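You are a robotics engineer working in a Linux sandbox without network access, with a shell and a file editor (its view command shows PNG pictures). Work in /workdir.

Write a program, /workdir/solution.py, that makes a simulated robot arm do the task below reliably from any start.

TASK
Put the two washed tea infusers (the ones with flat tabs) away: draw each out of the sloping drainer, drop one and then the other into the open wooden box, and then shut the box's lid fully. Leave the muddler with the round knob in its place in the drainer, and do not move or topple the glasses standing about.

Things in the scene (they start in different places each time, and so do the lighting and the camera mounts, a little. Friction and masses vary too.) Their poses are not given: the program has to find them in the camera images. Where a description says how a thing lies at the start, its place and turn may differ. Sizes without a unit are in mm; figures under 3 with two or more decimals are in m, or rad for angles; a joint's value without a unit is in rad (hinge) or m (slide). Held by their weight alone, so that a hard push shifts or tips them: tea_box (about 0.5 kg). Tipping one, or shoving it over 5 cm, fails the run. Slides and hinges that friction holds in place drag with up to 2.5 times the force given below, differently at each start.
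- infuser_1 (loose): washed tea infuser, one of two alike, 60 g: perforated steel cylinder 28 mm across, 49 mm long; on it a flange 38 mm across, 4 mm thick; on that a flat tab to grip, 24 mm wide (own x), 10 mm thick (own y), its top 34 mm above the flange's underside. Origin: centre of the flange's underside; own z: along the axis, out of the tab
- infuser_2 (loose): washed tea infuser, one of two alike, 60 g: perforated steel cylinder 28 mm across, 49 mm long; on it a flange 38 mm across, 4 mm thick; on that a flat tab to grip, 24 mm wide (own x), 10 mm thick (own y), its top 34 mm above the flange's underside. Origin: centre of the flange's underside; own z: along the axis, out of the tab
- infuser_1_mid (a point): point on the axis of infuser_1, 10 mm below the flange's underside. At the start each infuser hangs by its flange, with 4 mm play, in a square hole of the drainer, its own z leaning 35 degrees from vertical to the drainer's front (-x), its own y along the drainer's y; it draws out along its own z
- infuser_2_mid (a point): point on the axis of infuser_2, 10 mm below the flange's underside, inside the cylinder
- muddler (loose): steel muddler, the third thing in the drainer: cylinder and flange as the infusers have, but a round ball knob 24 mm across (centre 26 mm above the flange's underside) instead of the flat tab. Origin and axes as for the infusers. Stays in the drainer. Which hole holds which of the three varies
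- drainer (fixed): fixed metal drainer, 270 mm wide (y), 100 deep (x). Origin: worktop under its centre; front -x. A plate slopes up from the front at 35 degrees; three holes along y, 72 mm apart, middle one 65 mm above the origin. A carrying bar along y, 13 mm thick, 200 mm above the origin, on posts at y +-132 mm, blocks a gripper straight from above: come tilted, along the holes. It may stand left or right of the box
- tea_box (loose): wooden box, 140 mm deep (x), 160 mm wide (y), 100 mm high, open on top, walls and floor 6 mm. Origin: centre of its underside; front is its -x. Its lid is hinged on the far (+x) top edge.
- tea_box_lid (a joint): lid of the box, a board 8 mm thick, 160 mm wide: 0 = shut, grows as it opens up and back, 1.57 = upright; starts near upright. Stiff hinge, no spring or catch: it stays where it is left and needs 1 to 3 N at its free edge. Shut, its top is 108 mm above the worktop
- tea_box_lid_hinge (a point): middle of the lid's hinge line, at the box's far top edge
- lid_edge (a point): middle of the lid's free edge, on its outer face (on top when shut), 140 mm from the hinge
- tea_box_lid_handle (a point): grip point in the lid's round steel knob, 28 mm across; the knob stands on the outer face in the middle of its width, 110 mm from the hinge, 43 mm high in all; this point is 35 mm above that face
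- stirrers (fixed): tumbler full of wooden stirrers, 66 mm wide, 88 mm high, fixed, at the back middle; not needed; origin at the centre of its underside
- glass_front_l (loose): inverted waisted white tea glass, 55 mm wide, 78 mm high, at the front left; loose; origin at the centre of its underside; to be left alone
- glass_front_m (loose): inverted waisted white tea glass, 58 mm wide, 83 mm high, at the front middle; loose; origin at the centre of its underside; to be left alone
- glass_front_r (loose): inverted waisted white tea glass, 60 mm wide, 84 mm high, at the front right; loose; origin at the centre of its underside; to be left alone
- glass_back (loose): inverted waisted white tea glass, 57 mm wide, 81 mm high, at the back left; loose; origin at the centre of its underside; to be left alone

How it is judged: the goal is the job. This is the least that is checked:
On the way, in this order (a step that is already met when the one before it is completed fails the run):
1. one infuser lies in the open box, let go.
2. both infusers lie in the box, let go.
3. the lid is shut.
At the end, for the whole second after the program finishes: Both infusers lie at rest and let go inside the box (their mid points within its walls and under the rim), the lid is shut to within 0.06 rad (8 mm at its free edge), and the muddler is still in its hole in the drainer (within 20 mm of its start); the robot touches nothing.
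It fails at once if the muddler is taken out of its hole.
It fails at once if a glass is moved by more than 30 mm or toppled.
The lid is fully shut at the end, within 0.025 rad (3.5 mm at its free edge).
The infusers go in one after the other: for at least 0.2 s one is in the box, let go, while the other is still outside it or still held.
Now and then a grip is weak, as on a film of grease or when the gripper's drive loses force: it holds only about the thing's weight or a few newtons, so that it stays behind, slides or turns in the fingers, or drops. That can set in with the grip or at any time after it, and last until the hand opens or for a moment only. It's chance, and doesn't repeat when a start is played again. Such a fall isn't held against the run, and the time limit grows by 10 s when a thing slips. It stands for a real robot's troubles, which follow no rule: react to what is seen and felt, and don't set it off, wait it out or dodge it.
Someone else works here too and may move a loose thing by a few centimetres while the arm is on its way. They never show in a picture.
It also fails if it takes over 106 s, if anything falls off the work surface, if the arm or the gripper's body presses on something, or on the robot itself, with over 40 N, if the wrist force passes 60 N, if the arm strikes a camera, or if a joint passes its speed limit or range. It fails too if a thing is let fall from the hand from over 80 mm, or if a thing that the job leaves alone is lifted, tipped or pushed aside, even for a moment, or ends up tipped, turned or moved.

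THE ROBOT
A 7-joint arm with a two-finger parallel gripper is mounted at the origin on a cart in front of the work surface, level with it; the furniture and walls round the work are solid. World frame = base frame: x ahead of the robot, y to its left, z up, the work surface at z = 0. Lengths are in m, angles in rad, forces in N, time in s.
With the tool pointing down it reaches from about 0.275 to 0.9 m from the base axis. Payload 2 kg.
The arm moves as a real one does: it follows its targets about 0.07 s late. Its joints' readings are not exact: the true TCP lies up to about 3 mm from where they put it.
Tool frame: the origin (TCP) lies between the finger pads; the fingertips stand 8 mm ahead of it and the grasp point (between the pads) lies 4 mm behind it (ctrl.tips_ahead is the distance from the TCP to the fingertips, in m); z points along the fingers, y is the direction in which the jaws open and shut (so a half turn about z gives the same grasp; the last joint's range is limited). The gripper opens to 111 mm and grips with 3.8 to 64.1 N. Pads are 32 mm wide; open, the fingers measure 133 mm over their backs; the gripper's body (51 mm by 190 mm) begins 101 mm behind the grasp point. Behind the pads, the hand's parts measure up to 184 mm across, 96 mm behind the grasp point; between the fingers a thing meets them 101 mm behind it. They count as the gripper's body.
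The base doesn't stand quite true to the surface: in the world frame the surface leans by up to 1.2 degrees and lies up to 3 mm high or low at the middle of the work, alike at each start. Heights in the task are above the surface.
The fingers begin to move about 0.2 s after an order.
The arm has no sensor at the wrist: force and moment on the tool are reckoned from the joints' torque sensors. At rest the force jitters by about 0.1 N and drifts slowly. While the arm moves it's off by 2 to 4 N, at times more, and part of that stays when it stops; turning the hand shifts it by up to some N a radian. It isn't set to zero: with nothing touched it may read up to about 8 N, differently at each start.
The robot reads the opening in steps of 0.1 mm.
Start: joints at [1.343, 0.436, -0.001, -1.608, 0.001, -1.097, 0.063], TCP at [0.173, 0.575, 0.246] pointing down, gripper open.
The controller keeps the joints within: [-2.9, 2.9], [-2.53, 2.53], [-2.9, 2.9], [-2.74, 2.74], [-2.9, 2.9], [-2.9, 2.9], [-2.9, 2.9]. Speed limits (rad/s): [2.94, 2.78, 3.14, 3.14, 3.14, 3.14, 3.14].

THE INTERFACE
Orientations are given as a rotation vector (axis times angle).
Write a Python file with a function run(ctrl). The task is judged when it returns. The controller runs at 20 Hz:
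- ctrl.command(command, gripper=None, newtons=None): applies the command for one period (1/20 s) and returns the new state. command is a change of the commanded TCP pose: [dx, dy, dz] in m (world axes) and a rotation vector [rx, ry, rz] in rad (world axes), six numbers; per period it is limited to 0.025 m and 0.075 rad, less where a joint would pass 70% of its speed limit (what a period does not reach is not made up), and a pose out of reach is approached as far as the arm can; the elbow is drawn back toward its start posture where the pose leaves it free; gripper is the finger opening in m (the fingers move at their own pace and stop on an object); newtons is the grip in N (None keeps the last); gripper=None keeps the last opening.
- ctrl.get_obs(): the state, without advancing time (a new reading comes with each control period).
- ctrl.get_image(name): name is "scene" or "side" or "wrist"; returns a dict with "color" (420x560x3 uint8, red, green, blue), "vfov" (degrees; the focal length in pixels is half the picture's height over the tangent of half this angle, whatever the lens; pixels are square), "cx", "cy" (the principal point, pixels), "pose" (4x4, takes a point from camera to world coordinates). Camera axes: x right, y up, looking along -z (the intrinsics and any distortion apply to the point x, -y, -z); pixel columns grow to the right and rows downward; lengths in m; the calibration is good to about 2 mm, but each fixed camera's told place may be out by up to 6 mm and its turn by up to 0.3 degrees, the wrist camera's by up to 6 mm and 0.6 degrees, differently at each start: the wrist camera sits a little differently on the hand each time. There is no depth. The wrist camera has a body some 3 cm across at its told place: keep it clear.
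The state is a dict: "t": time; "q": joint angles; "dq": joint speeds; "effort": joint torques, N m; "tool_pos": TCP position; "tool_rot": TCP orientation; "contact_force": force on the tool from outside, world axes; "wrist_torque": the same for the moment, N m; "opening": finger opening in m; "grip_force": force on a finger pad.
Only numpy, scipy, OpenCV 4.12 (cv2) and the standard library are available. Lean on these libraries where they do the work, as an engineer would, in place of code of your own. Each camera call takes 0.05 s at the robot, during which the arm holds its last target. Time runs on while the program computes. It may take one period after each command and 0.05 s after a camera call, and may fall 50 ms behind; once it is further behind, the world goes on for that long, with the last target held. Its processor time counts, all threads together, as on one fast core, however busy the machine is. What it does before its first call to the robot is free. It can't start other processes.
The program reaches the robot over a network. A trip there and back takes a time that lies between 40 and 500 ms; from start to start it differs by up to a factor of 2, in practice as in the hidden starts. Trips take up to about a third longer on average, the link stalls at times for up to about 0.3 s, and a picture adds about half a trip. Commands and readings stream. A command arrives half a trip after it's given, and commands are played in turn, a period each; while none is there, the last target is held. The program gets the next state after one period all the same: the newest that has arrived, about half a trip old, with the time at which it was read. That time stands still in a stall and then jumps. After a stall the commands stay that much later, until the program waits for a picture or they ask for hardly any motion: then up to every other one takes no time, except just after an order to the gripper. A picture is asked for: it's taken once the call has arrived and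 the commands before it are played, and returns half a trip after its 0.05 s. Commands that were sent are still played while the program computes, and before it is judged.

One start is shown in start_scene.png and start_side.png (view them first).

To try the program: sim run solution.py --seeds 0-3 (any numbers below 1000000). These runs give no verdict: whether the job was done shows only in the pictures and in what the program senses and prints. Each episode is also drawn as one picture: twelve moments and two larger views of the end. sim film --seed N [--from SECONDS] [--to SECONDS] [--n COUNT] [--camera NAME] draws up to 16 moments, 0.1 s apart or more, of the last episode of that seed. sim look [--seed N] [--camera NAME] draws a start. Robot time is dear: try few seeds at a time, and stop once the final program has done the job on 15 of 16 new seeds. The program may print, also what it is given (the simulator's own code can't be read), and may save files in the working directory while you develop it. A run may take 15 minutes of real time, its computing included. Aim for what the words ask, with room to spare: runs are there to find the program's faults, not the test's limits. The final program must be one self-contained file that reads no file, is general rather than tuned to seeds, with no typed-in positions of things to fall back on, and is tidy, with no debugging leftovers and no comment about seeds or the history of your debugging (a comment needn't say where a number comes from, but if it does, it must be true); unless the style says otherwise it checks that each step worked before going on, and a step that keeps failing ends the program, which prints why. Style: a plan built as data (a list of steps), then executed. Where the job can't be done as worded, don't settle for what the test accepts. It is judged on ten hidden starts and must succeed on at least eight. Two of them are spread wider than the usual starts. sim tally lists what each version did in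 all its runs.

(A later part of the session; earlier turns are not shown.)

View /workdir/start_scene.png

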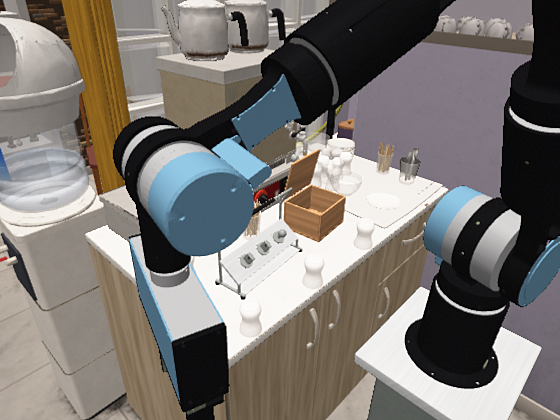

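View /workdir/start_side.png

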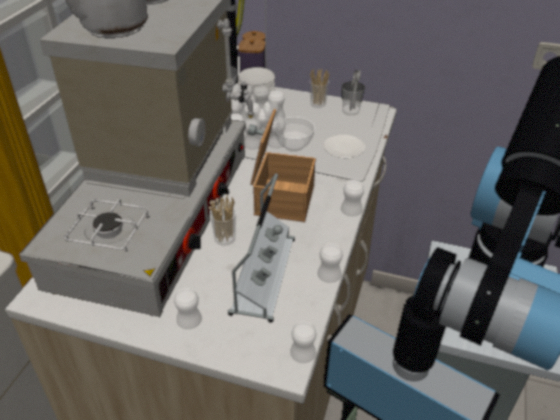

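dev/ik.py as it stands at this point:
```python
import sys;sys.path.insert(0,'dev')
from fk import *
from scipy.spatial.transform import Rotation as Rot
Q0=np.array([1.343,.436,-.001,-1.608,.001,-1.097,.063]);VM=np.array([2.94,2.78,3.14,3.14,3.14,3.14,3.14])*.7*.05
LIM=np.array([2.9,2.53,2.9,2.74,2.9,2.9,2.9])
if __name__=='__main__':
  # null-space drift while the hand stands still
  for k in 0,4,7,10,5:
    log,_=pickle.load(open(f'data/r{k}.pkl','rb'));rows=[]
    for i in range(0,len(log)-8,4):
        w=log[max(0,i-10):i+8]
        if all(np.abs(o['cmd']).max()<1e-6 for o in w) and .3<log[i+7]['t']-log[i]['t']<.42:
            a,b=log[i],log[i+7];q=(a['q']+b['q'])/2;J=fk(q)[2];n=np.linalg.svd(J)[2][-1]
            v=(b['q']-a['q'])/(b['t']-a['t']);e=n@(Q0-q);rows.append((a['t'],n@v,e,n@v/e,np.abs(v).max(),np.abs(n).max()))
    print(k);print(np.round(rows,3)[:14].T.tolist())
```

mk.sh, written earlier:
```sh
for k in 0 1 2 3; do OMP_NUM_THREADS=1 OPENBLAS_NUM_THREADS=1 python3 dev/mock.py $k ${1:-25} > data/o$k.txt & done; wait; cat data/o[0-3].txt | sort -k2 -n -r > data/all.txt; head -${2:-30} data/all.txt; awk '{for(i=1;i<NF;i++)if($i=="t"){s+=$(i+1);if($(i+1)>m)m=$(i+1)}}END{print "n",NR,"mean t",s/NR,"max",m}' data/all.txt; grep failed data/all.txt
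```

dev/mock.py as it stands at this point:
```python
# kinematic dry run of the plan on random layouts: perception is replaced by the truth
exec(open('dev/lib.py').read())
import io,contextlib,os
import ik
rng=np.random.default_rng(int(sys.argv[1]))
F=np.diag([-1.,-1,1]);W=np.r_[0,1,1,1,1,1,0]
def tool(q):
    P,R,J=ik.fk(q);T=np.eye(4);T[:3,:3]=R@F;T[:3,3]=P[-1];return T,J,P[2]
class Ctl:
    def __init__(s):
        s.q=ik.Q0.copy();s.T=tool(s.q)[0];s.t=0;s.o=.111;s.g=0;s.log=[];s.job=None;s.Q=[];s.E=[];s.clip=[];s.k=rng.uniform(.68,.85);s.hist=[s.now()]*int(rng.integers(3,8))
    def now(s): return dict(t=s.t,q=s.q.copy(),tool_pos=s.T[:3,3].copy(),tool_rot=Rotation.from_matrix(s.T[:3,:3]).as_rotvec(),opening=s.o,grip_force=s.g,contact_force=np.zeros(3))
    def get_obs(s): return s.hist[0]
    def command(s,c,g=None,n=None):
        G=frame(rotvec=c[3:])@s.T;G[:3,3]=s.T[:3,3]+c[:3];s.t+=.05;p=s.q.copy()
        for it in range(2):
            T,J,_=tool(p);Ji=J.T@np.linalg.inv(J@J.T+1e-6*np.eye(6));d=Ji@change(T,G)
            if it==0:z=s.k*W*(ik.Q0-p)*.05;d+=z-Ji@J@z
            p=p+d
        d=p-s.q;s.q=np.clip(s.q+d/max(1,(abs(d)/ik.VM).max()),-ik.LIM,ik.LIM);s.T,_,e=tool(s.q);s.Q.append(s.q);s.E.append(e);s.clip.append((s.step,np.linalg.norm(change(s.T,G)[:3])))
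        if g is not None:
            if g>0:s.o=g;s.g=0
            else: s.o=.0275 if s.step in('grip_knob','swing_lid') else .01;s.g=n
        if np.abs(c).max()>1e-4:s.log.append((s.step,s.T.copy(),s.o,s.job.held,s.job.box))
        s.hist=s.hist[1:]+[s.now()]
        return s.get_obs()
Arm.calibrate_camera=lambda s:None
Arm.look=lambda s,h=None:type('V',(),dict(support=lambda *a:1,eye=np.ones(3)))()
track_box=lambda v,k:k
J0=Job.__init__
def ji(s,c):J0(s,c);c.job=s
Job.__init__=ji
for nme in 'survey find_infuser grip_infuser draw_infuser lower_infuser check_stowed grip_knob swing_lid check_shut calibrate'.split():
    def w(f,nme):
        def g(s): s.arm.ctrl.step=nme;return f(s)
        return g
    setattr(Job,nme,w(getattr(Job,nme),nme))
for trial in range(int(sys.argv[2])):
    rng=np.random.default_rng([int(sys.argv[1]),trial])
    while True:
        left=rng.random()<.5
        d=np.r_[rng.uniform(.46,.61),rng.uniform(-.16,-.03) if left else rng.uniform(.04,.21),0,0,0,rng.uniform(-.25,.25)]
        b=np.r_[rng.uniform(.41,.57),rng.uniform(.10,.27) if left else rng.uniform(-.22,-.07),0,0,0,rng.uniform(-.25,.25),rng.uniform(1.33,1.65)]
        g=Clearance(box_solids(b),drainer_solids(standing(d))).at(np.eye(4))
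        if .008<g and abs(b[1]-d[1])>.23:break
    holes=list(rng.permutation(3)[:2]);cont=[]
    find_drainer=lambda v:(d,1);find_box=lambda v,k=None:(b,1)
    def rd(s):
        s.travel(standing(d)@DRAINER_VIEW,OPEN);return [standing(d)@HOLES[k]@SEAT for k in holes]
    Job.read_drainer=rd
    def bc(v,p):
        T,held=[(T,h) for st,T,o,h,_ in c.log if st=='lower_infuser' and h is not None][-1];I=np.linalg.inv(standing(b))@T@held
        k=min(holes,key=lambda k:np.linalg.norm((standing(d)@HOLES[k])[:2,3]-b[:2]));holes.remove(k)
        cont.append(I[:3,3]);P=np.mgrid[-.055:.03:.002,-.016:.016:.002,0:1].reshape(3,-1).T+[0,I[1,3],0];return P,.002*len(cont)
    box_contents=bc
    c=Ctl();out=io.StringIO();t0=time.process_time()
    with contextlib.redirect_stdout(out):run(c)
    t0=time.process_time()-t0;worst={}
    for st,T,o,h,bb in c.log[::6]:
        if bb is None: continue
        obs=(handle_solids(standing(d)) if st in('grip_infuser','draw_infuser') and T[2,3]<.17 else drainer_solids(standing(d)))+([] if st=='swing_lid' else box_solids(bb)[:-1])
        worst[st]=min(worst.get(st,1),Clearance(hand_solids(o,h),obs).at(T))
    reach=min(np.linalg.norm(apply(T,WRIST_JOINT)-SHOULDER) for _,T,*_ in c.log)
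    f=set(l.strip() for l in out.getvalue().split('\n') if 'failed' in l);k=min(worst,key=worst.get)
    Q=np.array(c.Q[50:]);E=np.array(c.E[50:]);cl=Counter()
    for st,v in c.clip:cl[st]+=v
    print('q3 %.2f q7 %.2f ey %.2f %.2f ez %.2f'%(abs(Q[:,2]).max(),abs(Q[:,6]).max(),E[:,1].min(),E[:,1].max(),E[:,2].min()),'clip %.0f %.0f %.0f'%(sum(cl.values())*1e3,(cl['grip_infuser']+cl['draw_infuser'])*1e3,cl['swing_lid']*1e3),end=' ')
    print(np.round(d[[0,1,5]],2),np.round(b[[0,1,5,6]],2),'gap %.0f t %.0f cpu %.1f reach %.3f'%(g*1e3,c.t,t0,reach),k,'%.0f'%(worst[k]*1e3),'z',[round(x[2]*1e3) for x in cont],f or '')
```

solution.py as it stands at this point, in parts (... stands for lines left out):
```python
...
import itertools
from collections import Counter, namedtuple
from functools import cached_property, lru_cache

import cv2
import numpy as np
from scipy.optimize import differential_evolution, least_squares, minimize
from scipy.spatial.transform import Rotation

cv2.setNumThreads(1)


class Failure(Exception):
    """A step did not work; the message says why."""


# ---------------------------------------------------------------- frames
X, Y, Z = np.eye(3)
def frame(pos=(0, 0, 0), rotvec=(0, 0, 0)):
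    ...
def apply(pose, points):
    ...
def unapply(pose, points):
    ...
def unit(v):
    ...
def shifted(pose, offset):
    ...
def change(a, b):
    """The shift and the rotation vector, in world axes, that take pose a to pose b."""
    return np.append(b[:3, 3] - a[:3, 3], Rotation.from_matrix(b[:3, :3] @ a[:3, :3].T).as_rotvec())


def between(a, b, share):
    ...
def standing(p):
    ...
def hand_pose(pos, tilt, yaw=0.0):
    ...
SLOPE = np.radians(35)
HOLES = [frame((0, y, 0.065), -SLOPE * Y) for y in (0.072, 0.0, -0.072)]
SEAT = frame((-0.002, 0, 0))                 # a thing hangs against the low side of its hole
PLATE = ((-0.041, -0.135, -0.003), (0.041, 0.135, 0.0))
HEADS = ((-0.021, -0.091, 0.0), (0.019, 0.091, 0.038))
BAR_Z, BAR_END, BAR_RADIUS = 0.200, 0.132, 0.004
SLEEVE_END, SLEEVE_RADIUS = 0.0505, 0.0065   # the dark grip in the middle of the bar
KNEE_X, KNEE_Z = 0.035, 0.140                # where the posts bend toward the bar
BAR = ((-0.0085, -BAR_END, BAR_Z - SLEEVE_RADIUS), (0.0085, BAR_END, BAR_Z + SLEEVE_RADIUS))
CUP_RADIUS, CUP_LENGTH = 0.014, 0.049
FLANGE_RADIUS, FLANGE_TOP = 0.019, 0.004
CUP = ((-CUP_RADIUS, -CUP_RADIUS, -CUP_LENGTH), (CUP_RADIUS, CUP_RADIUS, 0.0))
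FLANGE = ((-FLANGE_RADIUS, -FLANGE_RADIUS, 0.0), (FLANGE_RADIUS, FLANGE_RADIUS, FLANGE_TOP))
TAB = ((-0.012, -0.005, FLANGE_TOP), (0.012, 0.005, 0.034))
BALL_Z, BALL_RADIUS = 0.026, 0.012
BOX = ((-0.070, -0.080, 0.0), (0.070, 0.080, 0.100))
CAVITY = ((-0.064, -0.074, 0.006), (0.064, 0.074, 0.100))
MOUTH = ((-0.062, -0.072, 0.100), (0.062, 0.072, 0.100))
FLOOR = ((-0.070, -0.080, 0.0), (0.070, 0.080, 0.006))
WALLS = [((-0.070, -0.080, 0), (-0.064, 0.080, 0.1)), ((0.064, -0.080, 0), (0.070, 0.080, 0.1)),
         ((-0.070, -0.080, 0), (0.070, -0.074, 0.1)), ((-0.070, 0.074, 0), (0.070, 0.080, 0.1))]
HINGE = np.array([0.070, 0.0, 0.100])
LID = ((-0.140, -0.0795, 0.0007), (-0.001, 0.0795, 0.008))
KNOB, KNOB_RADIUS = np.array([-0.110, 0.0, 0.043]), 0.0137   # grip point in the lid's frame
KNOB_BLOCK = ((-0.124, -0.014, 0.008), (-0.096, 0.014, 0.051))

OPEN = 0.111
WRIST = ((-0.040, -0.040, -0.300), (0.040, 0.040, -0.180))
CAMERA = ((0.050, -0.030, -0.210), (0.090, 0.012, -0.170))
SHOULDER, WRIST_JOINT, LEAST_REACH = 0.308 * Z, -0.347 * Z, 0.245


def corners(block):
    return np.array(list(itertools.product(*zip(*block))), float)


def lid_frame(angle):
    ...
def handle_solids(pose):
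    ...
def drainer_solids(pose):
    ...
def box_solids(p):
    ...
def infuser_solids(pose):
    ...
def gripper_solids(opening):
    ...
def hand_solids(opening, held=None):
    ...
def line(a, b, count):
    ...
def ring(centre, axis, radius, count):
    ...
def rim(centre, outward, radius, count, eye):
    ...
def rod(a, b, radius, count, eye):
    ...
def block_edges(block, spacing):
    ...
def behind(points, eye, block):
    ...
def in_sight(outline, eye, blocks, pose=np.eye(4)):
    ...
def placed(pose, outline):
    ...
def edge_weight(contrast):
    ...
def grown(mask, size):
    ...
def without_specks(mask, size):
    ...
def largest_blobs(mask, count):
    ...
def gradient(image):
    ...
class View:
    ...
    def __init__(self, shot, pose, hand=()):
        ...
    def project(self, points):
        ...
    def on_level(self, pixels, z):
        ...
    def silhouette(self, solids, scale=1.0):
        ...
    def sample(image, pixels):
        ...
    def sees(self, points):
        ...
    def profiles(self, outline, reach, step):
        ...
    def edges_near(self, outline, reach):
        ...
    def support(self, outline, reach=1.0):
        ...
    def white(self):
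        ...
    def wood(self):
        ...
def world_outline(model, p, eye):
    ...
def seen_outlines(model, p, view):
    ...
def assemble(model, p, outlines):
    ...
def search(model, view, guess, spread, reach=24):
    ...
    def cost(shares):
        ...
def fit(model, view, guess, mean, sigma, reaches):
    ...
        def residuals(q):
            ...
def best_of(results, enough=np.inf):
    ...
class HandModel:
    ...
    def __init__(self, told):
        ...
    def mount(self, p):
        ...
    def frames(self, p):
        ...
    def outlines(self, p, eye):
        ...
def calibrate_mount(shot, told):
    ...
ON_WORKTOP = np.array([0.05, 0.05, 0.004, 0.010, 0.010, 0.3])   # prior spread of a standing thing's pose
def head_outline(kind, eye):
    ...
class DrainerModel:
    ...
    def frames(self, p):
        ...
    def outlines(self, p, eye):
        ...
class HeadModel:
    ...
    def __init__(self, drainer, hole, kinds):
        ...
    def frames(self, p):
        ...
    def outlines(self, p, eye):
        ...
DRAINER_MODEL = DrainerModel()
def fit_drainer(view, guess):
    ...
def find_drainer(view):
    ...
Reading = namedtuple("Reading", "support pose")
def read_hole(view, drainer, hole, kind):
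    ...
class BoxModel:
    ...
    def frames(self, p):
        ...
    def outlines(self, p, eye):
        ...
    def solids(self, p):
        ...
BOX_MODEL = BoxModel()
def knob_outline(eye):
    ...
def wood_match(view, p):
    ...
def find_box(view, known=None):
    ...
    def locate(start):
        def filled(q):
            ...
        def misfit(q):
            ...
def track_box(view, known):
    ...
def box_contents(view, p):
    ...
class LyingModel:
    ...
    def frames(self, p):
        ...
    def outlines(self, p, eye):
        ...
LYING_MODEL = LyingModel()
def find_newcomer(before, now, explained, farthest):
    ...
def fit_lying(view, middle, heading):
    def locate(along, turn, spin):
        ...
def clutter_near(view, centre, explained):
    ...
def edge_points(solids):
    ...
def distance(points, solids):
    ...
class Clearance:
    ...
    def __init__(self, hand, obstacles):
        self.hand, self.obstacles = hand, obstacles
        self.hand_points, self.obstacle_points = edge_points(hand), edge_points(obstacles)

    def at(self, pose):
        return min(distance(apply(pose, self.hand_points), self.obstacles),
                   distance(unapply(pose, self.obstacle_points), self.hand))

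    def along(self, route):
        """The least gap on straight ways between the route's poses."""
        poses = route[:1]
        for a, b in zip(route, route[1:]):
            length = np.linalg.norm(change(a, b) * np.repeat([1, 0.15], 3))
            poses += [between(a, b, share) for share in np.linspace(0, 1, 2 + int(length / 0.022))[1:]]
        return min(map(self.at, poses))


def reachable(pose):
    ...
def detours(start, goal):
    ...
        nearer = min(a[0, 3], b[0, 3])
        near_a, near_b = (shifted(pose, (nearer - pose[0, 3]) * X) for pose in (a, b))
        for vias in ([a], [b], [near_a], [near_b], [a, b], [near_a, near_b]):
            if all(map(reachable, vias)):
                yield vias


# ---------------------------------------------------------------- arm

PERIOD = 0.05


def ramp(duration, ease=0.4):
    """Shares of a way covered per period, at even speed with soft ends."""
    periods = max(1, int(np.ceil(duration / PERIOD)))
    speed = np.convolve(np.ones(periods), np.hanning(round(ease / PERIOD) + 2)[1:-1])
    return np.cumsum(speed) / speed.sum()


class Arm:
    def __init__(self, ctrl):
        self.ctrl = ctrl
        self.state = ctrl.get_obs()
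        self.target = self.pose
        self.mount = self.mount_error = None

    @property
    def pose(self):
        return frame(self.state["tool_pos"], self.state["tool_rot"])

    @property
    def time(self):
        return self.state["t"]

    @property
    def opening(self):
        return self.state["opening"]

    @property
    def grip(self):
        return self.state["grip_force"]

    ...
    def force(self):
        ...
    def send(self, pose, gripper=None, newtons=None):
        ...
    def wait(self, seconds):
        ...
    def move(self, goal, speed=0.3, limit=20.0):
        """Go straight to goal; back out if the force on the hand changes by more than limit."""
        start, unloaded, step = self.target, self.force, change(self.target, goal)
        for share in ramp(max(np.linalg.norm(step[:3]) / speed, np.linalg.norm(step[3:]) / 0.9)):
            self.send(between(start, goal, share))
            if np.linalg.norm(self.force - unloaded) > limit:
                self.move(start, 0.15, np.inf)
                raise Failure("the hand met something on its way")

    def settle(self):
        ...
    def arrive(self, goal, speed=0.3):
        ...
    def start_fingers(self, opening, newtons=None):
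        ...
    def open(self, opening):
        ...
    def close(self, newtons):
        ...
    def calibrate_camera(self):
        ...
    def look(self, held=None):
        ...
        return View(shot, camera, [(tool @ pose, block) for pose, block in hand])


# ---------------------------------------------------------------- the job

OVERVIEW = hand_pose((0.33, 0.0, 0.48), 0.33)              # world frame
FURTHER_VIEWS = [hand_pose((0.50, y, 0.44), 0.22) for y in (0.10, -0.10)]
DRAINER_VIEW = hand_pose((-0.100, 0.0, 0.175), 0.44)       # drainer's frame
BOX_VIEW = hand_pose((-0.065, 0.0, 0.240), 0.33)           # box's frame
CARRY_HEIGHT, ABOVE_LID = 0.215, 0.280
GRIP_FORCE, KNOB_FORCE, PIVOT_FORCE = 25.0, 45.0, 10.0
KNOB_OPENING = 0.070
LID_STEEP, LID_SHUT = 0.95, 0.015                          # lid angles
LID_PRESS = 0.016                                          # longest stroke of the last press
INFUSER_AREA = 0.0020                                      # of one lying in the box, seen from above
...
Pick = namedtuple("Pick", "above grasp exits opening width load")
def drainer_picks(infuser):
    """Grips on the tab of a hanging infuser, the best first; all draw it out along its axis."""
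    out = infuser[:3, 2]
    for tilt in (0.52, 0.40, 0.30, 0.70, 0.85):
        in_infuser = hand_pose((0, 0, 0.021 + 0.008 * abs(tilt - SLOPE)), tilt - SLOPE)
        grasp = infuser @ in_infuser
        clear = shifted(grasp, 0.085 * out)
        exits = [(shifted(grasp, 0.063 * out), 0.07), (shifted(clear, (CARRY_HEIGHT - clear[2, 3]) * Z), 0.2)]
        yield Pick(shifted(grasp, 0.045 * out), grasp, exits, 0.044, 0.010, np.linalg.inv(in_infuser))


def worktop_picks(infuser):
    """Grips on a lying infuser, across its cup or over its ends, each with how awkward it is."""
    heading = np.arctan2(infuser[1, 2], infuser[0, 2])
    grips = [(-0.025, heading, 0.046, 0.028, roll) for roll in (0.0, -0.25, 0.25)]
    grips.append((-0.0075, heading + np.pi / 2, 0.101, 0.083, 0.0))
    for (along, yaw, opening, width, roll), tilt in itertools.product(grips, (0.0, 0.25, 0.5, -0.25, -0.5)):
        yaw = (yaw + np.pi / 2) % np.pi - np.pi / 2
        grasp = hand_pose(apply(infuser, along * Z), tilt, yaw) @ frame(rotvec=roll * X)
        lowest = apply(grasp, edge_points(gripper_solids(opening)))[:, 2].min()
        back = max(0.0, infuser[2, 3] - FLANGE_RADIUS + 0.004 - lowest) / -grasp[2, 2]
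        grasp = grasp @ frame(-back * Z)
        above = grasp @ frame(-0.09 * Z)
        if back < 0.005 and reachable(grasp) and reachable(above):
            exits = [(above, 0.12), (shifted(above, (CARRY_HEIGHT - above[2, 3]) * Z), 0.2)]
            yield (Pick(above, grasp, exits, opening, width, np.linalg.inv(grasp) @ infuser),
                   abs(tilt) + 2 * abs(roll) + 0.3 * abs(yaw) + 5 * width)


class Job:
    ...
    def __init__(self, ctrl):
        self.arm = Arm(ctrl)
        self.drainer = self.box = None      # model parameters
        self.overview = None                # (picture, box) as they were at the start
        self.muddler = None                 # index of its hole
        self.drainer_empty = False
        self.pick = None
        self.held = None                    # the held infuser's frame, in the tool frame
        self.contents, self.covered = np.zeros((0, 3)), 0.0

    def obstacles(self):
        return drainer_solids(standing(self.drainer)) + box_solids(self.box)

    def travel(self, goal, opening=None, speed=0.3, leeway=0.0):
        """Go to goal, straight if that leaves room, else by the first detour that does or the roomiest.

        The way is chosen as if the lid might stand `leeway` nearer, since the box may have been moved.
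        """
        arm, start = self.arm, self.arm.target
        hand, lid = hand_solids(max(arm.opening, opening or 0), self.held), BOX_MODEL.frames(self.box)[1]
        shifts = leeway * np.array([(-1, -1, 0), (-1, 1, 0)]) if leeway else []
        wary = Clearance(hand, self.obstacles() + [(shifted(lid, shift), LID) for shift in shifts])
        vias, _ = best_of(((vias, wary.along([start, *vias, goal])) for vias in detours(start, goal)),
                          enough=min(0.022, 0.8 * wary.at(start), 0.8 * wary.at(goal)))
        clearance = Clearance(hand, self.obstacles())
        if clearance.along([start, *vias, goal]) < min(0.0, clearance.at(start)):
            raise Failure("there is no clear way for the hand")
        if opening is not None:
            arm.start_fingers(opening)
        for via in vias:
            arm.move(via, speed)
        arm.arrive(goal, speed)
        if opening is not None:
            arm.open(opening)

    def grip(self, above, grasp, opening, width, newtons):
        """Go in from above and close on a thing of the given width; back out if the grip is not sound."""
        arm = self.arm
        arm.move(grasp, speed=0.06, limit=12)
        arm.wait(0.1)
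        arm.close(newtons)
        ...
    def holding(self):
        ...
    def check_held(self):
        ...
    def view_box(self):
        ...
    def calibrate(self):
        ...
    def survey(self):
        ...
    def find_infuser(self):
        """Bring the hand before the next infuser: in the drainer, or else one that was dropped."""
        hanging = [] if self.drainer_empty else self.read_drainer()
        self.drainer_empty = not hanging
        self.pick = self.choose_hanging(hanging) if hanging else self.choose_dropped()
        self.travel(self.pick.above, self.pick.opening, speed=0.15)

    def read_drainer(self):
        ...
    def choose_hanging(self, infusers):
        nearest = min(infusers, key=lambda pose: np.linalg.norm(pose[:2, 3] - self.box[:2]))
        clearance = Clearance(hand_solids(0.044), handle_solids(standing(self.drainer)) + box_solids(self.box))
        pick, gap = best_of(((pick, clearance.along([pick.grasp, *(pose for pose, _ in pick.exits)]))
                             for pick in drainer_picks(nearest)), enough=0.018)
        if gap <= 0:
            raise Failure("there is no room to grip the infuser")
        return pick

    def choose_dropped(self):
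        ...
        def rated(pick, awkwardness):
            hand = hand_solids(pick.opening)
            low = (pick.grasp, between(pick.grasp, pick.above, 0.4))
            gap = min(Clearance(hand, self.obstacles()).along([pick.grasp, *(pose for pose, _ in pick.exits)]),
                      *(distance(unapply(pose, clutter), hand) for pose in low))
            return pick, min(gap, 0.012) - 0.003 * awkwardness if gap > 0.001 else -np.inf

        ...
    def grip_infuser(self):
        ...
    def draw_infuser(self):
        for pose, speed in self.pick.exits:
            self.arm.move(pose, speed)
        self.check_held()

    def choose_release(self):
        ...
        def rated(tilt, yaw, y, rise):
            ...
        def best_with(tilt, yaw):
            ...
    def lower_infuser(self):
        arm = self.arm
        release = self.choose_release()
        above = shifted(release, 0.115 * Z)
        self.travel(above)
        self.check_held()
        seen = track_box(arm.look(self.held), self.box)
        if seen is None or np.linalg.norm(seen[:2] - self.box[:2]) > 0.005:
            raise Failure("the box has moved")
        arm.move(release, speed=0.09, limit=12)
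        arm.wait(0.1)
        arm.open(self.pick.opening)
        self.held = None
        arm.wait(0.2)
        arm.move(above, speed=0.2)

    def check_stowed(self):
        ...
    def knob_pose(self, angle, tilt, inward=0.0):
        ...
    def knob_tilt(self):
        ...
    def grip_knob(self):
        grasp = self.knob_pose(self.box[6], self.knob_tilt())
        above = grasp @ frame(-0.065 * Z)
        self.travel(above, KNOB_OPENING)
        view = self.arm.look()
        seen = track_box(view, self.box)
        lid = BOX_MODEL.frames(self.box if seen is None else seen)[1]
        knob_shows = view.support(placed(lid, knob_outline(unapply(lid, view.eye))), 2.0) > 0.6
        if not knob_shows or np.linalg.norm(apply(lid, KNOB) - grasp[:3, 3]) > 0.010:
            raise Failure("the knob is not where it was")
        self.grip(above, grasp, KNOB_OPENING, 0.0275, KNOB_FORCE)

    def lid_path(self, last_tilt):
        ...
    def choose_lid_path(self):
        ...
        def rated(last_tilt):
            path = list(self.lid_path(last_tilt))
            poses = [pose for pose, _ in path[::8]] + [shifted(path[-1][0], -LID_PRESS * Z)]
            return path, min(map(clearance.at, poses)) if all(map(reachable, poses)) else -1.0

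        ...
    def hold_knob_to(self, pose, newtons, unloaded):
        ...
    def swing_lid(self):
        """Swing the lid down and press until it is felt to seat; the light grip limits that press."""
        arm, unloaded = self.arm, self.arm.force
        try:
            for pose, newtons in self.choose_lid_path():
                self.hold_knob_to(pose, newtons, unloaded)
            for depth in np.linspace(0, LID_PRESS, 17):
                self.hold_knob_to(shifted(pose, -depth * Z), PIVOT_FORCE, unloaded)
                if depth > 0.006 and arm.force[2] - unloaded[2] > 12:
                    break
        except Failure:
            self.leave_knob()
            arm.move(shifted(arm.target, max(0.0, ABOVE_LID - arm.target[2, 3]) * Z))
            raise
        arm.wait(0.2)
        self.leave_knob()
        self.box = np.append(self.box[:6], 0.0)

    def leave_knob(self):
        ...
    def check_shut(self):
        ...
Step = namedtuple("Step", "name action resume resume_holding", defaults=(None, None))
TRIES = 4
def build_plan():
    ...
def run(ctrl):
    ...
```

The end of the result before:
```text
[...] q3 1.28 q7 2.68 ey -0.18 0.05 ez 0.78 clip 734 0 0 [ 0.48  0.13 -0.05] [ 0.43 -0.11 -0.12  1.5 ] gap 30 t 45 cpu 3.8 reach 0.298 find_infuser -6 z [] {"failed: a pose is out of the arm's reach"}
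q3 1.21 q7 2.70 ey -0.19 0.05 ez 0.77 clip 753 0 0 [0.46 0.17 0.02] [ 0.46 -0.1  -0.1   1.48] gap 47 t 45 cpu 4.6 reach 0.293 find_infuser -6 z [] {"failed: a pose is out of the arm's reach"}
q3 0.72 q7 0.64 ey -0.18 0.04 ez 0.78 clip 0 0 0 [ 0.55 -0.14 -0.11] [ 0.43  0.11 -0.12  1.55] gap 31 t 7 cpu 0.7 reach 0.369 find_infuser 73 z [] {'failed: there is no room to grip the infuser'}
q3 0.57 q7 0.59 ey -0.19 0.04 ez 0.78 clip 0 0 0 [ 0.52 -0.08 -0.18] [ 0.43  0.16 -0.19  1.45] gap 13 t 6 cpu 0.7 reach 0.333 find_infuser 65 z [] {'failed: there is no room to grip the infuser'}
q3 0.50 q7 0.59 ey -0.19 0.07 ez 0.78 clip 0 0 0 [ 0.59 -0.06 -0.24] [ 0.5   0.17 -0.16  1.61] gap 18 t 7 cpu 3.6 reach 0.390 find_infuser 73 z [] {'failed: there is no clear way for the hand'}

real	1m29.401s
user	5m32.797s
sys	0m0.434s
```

```bash
cd /workdir; cp solution.py dev/sol_v2.py; python3 - <<'E'
s=open('solution.py').read()
def rep(a,b):
    global s
    assert s.count(a)>=1,a
    s=s.replace(a,b)
def cut(a,b,new):
    global s
    i=s.index(a);j=s.index(b,i);s=s[:i]+new+s[j:]
rep("Rotation.from_matrix(b[:3, :3] @ a[:3, :3].T).as_rotvec())","cv2.Rodrigues(b[:3, :3] @ a[:3, :3].T)[0])")
rep("from scipy.spatial.transform import Rotation\n","")
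rep("SHOULDER, WRIST_JOINT, LEAST_REACH = 0.308 * Z, -0.347 * Z, 0.245\n","")
cut("    def along(self","# ---------------------------------------------------------------- arm",'''    def along(self, route, useless=-np.inf):
        """The least gap on straight ways between the route's poses; stops at one that is useless."""
        least = self.at(route[0])
        for a, b in zip(route, route[1:]):
            length = np.linalg.norm(change(a, b) * np.repeat([1, 0.15], 3))
            for share in np.linspace(0, 1, 2 + int(length / 0.022))[1:]:
                least = min(least, self.at(between(a, b, share)))
                if least < useless:
                    return least
        return least


# ---------------------------------------------------------------- arm model
# Only the hand's pose can be commanded. Much of the work lies near poses where the shoulder's or the
# wrist's axes line up; passed badly, they stall the hand or swing the elbow out into the furniture.
# So routes are rehearsed on a model of the controller, fitted to logged joint readings.

LINKS = np.array([(0, 0.090, 0.3076), (0, 0, 0), (0, -0.078, 0.5282), (0, 0, 0),
                  (0, -0.050, 0.4222), (0, 0, 0), (0, 0, 0.3472)])
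AXES = [(2, 1), (1, 1), (2, 1), (1, -1), (2, 1), (1, -1), (2, 1)]        # (own axis, sense) per joint
HOME = np.array([1.343, 0.436, 0.0, -1.608, 0.0, -1.097, 0.063])
HOMING_RATE = 0.75 * np.array([0, 1, 1, 1, 1, 1, 0])                     # per s
JOINT_RANGE = np.array([2.9, 2.53, 2.9, 2.74, 2.9, 2.9, 2.9])
JOINT_SPEED = np.array([2.94, 2.78, 3.14, 3.14, 3.14, 3.14, 3.14])
TURN_RATE, EASE = 0.9, 0.4

# A straight move to a pose, and the time spent standing after it.
Leg = namedtuple("Leg", "pose speed pause", defaults=(0.0,))


def travel_time(step, speed):
    return max(np.linalg.norm(step[:3]) / speed, np.linalg.norm(step[3:]) / TURN_RATE)


def jacobians(q):
    """The tool's Jacobian for each row of joint angles."""
    basis, place = np.tile(np.eye(3), (len(q), 1, 1)), np.zeros((len(q), 3))
    axes, origins = np.empty((2, len(q), 7, 3))
    for joint, (axis, sense) in enumerate(AXES):
        axes[:, joint], origins[:, joint] = sense * basis[:, axis], place
        c, s = np.cos(q[:, joint, None]), sense * np.sin(q[:, joint, None])
        u, v = (axis + 1) % 3, (axis + 2) % 3
        basis[:, u], basis[:, v] = c * basis[:, u] + s * basis[:, v], c * basis[:, v] - s * basis[:, u]
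        place = place + LINKS[joint] @ basis
    return np.concatenate([np.cross(axes, place[:, None] - origins), axes], axis=2).transpose(0, 2, 1)


def rehearse(q, start, routes, steps=18):
    """For each route (a list of legs) from joint angles q at pose start: how badly it strains the arm.

    Strain is 0 if the arm keeps clear of singular poses, of its limits, and of a twisted elbow or wrist.
    """
    count = max(map(len, routes))
    twists, times = np.zeros((len(routes), count, 6)), np.zeros((len(routes), count, 2))
    for k, route in enumerate(routes):
        for i, (pose, leg) in enumerate(zip([start] + [leg.pose for leg in route], route)):
            twists[k, i] = change(pose, leg.pose)
            times[k, i] = travel_time(twists[k, i], leg.speed) + EASE, leg.pause
    q, records = np.tile(q, (len(routes), 1)), []
    for i in range(count):
        moving = [(twists[:, i] / steps, times[:, i, :1] / steps)] * steps
        pausing = [(0 * twists[:, i], times[:, i, 1:] / 3)] * 3 * int(times[:, i, 1].any())
        for twist, dt in moving + pausing:
            jacobian = jacobians(q)
            inverse = np.linalg.inv(jacobian @ jacobian.transpose(0, 2, 1) + 1e-5 * np.eye(6))
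            drift = HOMING_RATE * (HOME - q) * dt
            step = drift + np.einsum("nji,njk,nk->ni", jacobian, inverse, twist - np.einsum("nij,nj->ni", jacobian, drift))
            q = q + step
            records.append((0.08 - np.trace(inverse, axis1=1, axis2=2) ** -0.5,
                            np.abs(q[:, [2, 4]]).max(1) - 1.1,
                            (np.abs(q) - JOINT_RANGE).max(1) + 0.05,
                            (np.abs(step) / JOINT_SPEED).max(1) / np.maximum(dt[:, 0], 1e-3) - 0.42))
    records = np.array(records) / np.array([0.02, 0.2, 0.03, 0.12])[:, None]
    excess = np.maximum(records, 0) ** 2
    return (excess.max(0) + excess[-1]).sum(0)


def detours(start, goal, count=110):
    """Lists of via poses: none, some higher and nearer the robot, and some scattered round the way."""
    yield []
    for lift in ((-0.025, 0, 0.01), (-0.03, 0, 0.05), (-0.01, 0, 0.11), (0, 0, 0.20)):
        a, b = shifted(start, lift), shifted(goal, lift)
        near_a, near_b = (shifted(pose, (min(a[0, 3], b[0, 3]) - pose[0, 3]) * X) for pose in (a, b))
        yield from ([a], [b], [near_a], [near_b], [a, b], [near_a, near_b])
    rng = np.random.default_rng(0)
    for k in range(count):
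        vias = []
        for share in np.sort(rng.uniform(0, 1, 1 + k % 2)):
            via = between(start, goal, share)
            via[:3, :3] = frame(rotvec=rng.uniform((-0.3, -0.25, -0.2), (0.3, 0.35, 0.2)))[:3, :3] @ via[:3, :3]
            via[:3, 3] += rng.uniform((-0.07, -0.06, 0.0), (0.03, 0.06, 0.10)) * rng.uniform(0.2, 1)
            via[2, 3] = max(via[2, 3], 0.15)
            vias.append(via)
        yield vias


''')
rep("def ramp(duration, ease=0.4):","def ramp(duration):");rep("round(ease / PERIOD)","round(EASE / PERIOD)")
rep("ramp(max(np.linalg.norm(step[:3]) / speed, np.linalg.norm(step[3:]) / 0.9))","ramp(travel_time(step, speed))")
rep("    @property\n    def time(self)","    @property\n    def joints(self):\n        return np.array(self.state[\"q\"])\n\n    @property\n    def time(self)")
rep("hand_pose((-0.100, 0.0, 0.175), 0.44) ","hand_pose((-0.095, 0.0, 0.180), 0.24) ")
rep("hand_pose((-0.065, 0.0, 0.240), 0.33)","hand_pose((-0.065, 0.0, 0.240), 0.22)")
rep("exits = [(shifted(grasp, 0.063 * out), 0.07), (shifted(clear, (CARRY_HEIGHT - clear[2, 3]) * Z), 0.2)]","exits = [Leg(shifted(grasp, 0.063 * out), 0.07), Leg(shifted(clear, (CARRY_HEIGHT - clear[2, 3]) * Z), 0.2)]")
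rep("exits = [(above, 0.12), (shifted(above, (CARRY_HEIGHT - above[2, 3]) * Z), 0.2)]","exits = [Leg(above, 0.12), Leg(shifted(above, (CARRY_HEIGHT - above[2, 3]) * Z), 0.2)]")
rep("*(pose for pose, _ in pick.exits)","*(leg.pose for leg in pick.exits)")
rep("        for pose, speed in self.pick.exits:\n            self.arm.move(pose, speed)","        for leg in self.pick.exits:\n            self.arm.move(leg.pose, leg.speed)")
rep("above = grasp @ frame(-0.09 * Z)","above = grasp @ frame(-0.11 * Z)")
rep("if back < 0.005 and reachable(grasp) and reachable(above):","if back < 0.005:")
cut("    def travel(self","    def grip(self",'''    def choose_route(self, goal, opening, then, leeway):
        """The legs to goal that best balance time, room and the strain up to the end of the legs `then`.

        Room is judged as if the lid might stand `leeway` nearer, since the box may have been moved.
        """
        arm, start = self.arm, self.arm.target
        routes = [[Leg(via, speed) for via in vias] + [Leg(goal, speed, 0.6)]
                  for vias in detours(start, goal) for speed in (0.3, 0.14)]
        times = np.array([sum(travel_time(change(a, leg.pose), leg.speed) + EASE
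                              for a, leg in zip([start] + [leg.pose for leg in route], route)) for route in routes])
        costs = times + 2 * rehearse(arm.joints, start, [route + list(then) for route in routes])

        hand, lid = hand_solids(opening, self.held), BOX_MODEL.frames(self.box)[1]
        shifts = leeway * np.array([(-1, -1, 0), (-1, 1, 0)]) if leeway else []
        clearance = Clearance(hand, self.obstacles())
        wary = Clearance(hand, self.obstacles() + [(shifted(lid, shift), LID) for shift in shifts])
        wanted = min(0.024, wary.at(start), wary.at(goal)) - 0.003
        needed = min(0.004, clearance.at(start), clearance.at(goal)) - 0.001
        best, least, price = None, np.inf, 800.0
        for k in np.argsort(costs):
            if costs[k] >= least:
                break
            poses = [start] + [leg.pose for leg in routes[k]]
            gap = wary.along(poses, useless=max(wanted - (least - costs[k]) / price, needed - 2 * leeway))
            cost = costs[k] + price * max(0.0, wanted - gap)
            if cost < least and (gap >= needed or clearance.along(poses, useless=needed) >= needed):
                best, least = routes[k], cost
        if best is None:
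            raise Failure("there is no clear way for the hand")
        return best

    def travel(self, goal, opening=None, then=(), leeway=0.0):
        arm = self.arm
        route = self.choose_route(goal, max(arm.opening, opening or 0), then, leeway)
        if opening is not None:
            arm.start_fingers(opening)
        for leg in route[:-1]:
            arm.move(leg.pose, leg.speed)
        arm.arrive(goal, route[-1].speed)
        if opening is not None:
            arm.open(opening)

''')
rep("self.travel(self.pick.above, self.pick.opening, speed=0.15)","self.travel(self.pick.above, self.pick.opening, then=[Leg(self.pick.grasp, 0.06, 1.0), *self.pick.exits])")
rep("        self.travel(above)\n","        self.travel(above, then=[Leg(release, 0.09, 0.8), Leg(above, 0.2)])\n")
rep("        self.travel(above, KNOB_OPENING)\n","""        self.swing = self.choose_lid_path()
        swing = [Leg(pose, 0.06) for pose, _ in self.swing[::-24][::-1]]
        self.travel(above, KNOB_OPENING, then=[Leg(grasp, 0.06, 1.0), *swing])
""")
rep("in self.choose_lid_path():","in self.swing:")
rep("min(map(clearance.at, poses)) if all(map(reachable, poses)) else -1.0","min(map(clearance.at, poses))")
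rep("        self.pick = None\n","        self.pick = None\n        self.swing = None\n")
open('solution.py','w').write(s)
s=open('dev/mock.py').read()
s=s.replace("import ik\n","import ik\nfrom scipy.spatial.transform import Rotation\nSHOULDER,WRIST_JOINT=.308*Z,-.347*Z\n").replace("s.clip.append(","s.sv.append((np.linalg.svd(J)[1][-1],s.step));s.clip.append(").replace("s.clip=[];","s.clip=[];s.sv=[];")
s=s.replace("print('q3 %.2f q7 %.2f ey %.2f %.2f ez %.2f'%(abs(Q[:,2]).max(),abs(Q[:,6]).max(),","print('q %.2f %.2f sv %.3f %s ey %.2f %.2f ez %.2f'%(abs(Q[:,2]).max(),abs(Q[:,4]).max(),*min(c.sv),")
s=s.replace("    t0=time.process_time()-t0;","    t0=CPU[0];CPU[0]=0;").replace("for trial in","CPU=[0];cr=Job.choose_route\ndef cr2(*a):\n    t=time.process_time()\n    try: return cr(*a)\n    finally: CPU[0]+=time.process_time()-t\nJob.choose_route=cr2\nfor trial in")
open('dev/mock.py','w').write(s)
E
time bash dev/mk.sh 25 20; sort -k5 -n data/all.txt | head -20
```

```text
q 2.72 2.42 sv 0.010 draw_infuser ey -0.19 0.41 ez 0.60 clip 170 111 0 [ 0.48 -0.1  -0.06] [ 0.41  0.24 -0.06  1.62] gap 100 t 66 cpu 3.1 reach 0.299 draw_infuser 7 z [66, 69] 
q 2.27 2.24 sv 0.009 draw_infuser ey -0.18 0.42 ez 0.64 clip 80 76 1 [ 0.48 -0.11 -0.19] [ 0.57  0.24 -0.15  1.57] gap 100 t 54 cpu 3.1 reach 0.300 grip_knob 12 z [66, 66] 
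q 1.35 2.90 sv 0.005 swing_lid ey -0.19 0.14 ez 0.77 clip 105 0 10 [0.59 0.1  0.06] [ 0.52 -0.13 -0.11  1.5 ] gap 20 t 46 cpu 1.8 reach 0.333 grip_knob 15 z [66, 66] 
q 1.18 0.55 sv 0.084 draw_infuser ey -0.19 0.36 ez 0.70 clip 0 0 0 [ 0.59 -0.06 -0.24] [ 0.5   0.17 -0.16  1.61] gap 18 t 41 cpu 3.4 reach 0.316 grip_infuser 1 z [67, 66] 
q 1.16 0.77 sv 0.006 swing_lid ey -0.19 0.30 ez 0.74 clip 12 2 8 [0.46 0.17 0.02] [ 0.46 -0.1  -0.1   1.48] gap 47 t 46 cpu 3.0 reach 0.289 grip_knob 16 z [66, 66] 
q 1.15 1.82 sv 0.045 find_infuser ey -0.19 0.20 ez 0.78 clip 4 3 0 [ 0.47 -0.12  0.02] [0.44 0.12 0.07 1.44] gap 22 t 47 cpu 2.8 reach 0.263 grip_knob 16 z [66, 66] 
q 1.15 1.54 sv 0.068 swing_lid ey -0.18 0.23 ez 0.76 clip 1 0 1 [ 0.48  0.11 -0.05] [ 0.5  -0.16  0.11  1.54] gap 50 t 42 cpu 2.7 reach 0.286 grip_knob 14 z [66, 66] 
q 1.14 0.35 sv 0.045 draw_infuser ey -0.18 0.23 ez 0.78 clip 2 2 0 [ 0.47 -0.04 -0.1 ] [0.43 0.23 0.24 1.56] gap 39 t 39 cpu 2.0 reach 0.276 grip_knob 13 z [66, 66] 
q 1.13 1.73 sv 0.049 lower_infuser ey -0.19 0.31 ez 0.74 clip 0 0 0 [ 0.48 -0.14  0.25] [0.42 0.17 0.03 1.64] gap 81 t 50 cpu 2.2 reach 0.282 grip_knob 10 z [65, 66] 
q 1.12 1.15 sv 0.020 swing_lid ey -0.18 0.25 ez 0.76 clip 6 0 6 [ 0.48  0.13 -0.05] [ 0.43 -0.11 -0.12  1.5 ] gap 30 t 44 cpu 2.2 reach 0.279 grip_knob 15 z [66, 66] 
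q 1.11 0.92 sv 0.046 lower_infuser ey -0.19 0.28 ez 0.76 clip 0 0 0 [ 0.57 -0.14  0.18] [0.44 0.15 0.   1.59] gap 83 t 45 cpu 2.9 reach 0.285 grip_knob 12 z [66, 65] 
q 1.10 1.50 sv 0.004 grip_infuser ey -0.18 0.23 ez 0.78 clip 3 3 0 [ 0.51 -0.06 -0.03] [0.42 0.2  0.23 1.44] gap 52 t 47 cpu 2.0 reach 0.276 grip_knob 16 z [65, 66] 
q 1.10 1.40 sv 0.056 swing_lid ey -0.18 0.29 ez 0.74 clip 1 0 1 [ 0.49  0.12 -0.11] [ 0.47 -0.16  0.04  1.36] gap 49 t 42 cpu 3.1 reach 0.298 lower_infuser 15 z [66, 66] 
q 1.10 0.75 sv 0.078 draw_infuser ey -0.19 0.23 ez 0.76 clip 0 0 0 [ 0.6  -0.12  0.06] [0.43 0.17 0.05 1.47] gap 88 t 44 cpu 2.3 reach 0.286 grip_knob 16 z [65, 65] 
q 1.10 0.67 sv 0.058 draw_infuser ey -0.18 0.35 ez 0.70 clip 0 0 0 [ 0.54 -0.05 -0.19] [ 0.43  0.22 -0.09  1.59] gap 42 t 40 cpu 3.0 reach 0.338 grip_knob 11 z [66, 66] 
q 1.09 0.95 sv 0.059 find_infuser ey -0.19 0.33 ez 0.72 clip 0 0 0 [ 0.54 -0.11 -0.07] [ 0.43  0.2  -0.2   1.53] gap 80 t 45 cpu 3.0 reach 0.348 grip_knob 14 z [66, 66] 
q 1.09 0.71 sv 0.051 draw_infuser ey -0.19 0.23 ez 0.78 clip 0 0 0 [ 0.54 -0.09 -0.17] [0.42 0.2  0.21 1.56] gap 82 t 43 cpu 1.8 reach 0.279 grip_knob 13 z [66, 65] 
q 1.08 1.86 sv 0.058 draw_infuser ey -0.18 0.19 ez 0.78 clip 11 9 1 [0.48 0.11 0.01] [ 0.48 -0.13  0.12  1.64] gap 15 t 47 cpu 2.3 reach 0.286 grip_knob 10 z [66, 66] 
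q 1.07 1.37 sv 0.014 grip_infuser ey -0.23 0.29 ez 0.75 clip 0 0 0 [ 0.48 -0.11 -0.02] [ 0.46  0.26 -0.07  1.4 ] gap 100 t 43 cpu 2.0 reach 0.294 draw_infuser 13 z [66, 66] 
q 1.06 1.67 sv 0.036 draw_infuser ey -0.19 0.15 ez 0.77 clip 10 9 0 [0.47 0.11 0.11] [ 0.43 -0.15  0.12  1.59] gap 30 t 44 cpu 2.4 reach 0.289 grip_knob 12 z [66, 66] 
n 100 mean t 43.29 max 66
q 0.70 0.33 sv 0.101 find_infuser ey -0.18 0.05 ez 0.78 clip 0 0 0 [ 0.55 -0.14 -0.11] [ 0.43  0.11 -0.12  1.55] gap 31 t 7 cpu 0.6 reach 0.442 find_infuser 72 z [] {'failed: there is no room to grip the infuser'}
q 0.63 0.34 sv 0.105 find_infuser ey -0.19 0.06 ez 0.78 clip 0 0 0 [ 0.52 -0.08 -0.18] [ 0.43  0.16 -0.19  1.45] gap 13 t 6 cpu 0.6 reach 0.407 find_infuser 57 z [] {'failed: there is no room to grip the infuser'}
q 1.10 1.50 sv 0.004 grip_infuser ey -0.18 0.23 ez 0.78 clip 3 3 0 [ 0.51 -0.06 -0.03] [0.42 0.2  0.23 1.44] gap 52 t 47 cpu 2.0 reach 0.276 grip_knob 16 z [65, 66] 
q 1.35 2.90 sv 0.005 swing_lid ey -0.19 0.14 ez 0.77 clip 105 0 10 [0.59 0.1  0.06] [ 0.52 -0.13 -0.11  1.5 ] gap 20 t 46 cpu 1.8 reach 0.333 grip_knob 15 z [66, 66] 
q 0.95 2.90 sv 0.006 check_shut ey -0.18 0.19 ez 0.77 clip 111 0 16 [0.49 0.16 0.16] [ 0.49 -0.08 -0.05  1.36] gap 19 t 48 cpu 2.7 reach 0.306 lower_infuser 15 z [66, 66] 
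q 1.16 0.77 sv 0.006 swing_lid ey -0.19 0.30 ez 0.74 clip 12 2 8 [0.46 0.17 0.02] [ 0.46 -0.1  -0.1   1.48] gap 47 t 46 cpu 3.0 reach 0.289 grip_knob 16 z [66, 66] 
q 0.77 1.35 sv 0.007 find_infuser ey -0.19 0.14 ez 0.77 clip 3 1 0 [ 0.52 -0.11  0.09] [0.55 0.13 0.15 1.61] gap 8 t 48 cpu 2.6 reach 0.274 grip_knob 11 z [66, 67] 
q 0.64 0.75 sv 0.009 swing_lid ey -0.18 0.08 ez 0.78 clip 6 0 6 [0.51 0.11 0.21] [ 0.48 -0.15 -0.2   1.4 ] gap 34 t 45 cpu 2.1 reach 0.284 grip_knob 16 z [66, 66] 
q 0.84 1.90 sv 0.009 draw_infuser ey -0.19 0.26 ez 0.75 clip 1 1 0 [ 0.47 -0.1   0.03] [ 0.54  0.21 -0.01  1.45] gap 93 t 44 cpu 2.9 reach 0.274 draw_infuser 15 z [66, 66] 
q 0.97 1.40 sv 0.009 grip_infuser ey -0.19 0.29 ez 0.75 clip 3 3 0 [ 0.51 -0.09 -0.05] [ 0.5   0.16 -0.24  1.48] gap 19 t 42 cpu 2.1 reach 0.320 draw_infuser 13 z [66, 66] 
q 0.97 1.86 sv 0.009 grip_infuser ey -0.18 0.31 ez 0.74 clip 1 0 0 [ 0.5  -0.08 -0.09] [ 0.51  0.19 -0.15  1.52] gap 51 t 46 cpu 2.1 reach 0.312 grip_knob 14 z [66, 66] 
q 2.27 2.24 sv 0.009 draw_infuser ey -0.18 0.42 ez 0.64 clip 80 76 1 [ 0.48 -0.11 -0.19] [ 0.57  0.24 -0.15  1.57] gap 100 t 54 cpu 3.1 reach 0.300 grip_knob 12 z [66, 66] 
q 0.73 1.36 sv 0.010 swing_lid ey -0.19 0.29 ez 0.73 clip 5 0 5 [ 0.57  0.19 -0.02] [ 0.45 -0.08 -0.05  1.39] gap 61 t 47 cpu 2.7 reach 0.287 grip_knob 16 z [66, 66] 
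q 2.72 2.42 sv 0.010 draw_infuser ey -0.19 0.41 ez 0.60 clip 170 111 0 [ 0.48 -0.1  -0.06] [ 0.41  0.24 -0.06  1.62] gap 100 t 66 cpu 3.1 reach 0.299 draw_infuser 7 z [66, 69] 
q 0.92 1.97 sv 0.011 find_infuser ey -0.19 0.21 ez 0.77 clip 4 0 0 [ 0.49 -0.07  0.02] [0.5  0.21 0.16 1.35] gap 46 t 42 cpu 2.3 reach 0.296 draw_infuser 13 z [66, 66] 
q 1.07 1.37 sv 0.014 grip_infuser ey -0.23 0.29 ez 0.75 clip 0 0 0 [ 0.48 -0.11 -0.02] [ 0.46  0.26 -0.07  1.4 ] gap 100 t 43 cpu 2.0 reach 0.294 draw_infuser 13 z [66, 66] 
q 0.90 0.56 sv 0.016 swing_lid ey -0.19 0.24 ez 0.76 clip 0 0 0 [0.49 0.17 0.23] [ 0.52 -0.15 -0.15  1.47] gap 83 t 41 cpu 2.4 reach 0.327 draw_infuser 13 z [66, 66] 
q 0.69 1.00 sv 0.017 swing_lid ey -0.18 0.21 ez 0.76 clip 5 0 5 [0.58 0.09 0.04] [ 0.44 -0.18 -0.24  1.33] gap 64 t 46 cpu 2.9 reach 0.303 lower_infuser 13 z [66, 66] 
q 1.06 1.18 sv 0.018 find_infuser ey -0.19 0.32 ez 0.73 clip 3 2 0 [ 0.51 -0.12 -0.05] [0.43 0.21 0.09 1.64] gap 100 t 49 cpu 2.6 reach 0.303 grip_knob 10 z [66, 66] 
q 0.94 0.75 sv 0.019 draw_infuser ey -0.18 0.20 ez 0.78 clip 1 0 0 [0.49 0.13 0.24] [ 0.55 -0.17 -0.16  1.38] gap 66 t 44 cpu 2.1 reach 0.318 draw_infuser 13 z [66, 66] 
q 1.05 0.63 sv 0.020 draw_infuser ey -0.19 0.26 ez 0.75 clip 3 0 0 [ 0.47 -0.11 -0.13] [ 0.54  0.14 -0.03  1.59] gap 29 t 45 cpu 2.4 reach 0.292 grip_knob 12 z [66, 66] 
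q 1.12 1.15 sv 0.020 swing_lid ey -0.18 0.25 ez 0.76 clip 6 0 6 [ 0.48  0.13 -0.05] [ 0.43 -0.11 -0.12  1.5 ] gap 30 t 44 cpu 2.2 reach 0.279 grip_knob 15 z [66, 66] 

real	1m54.033s
user	7m16.979s
sys	0m0.840s
```

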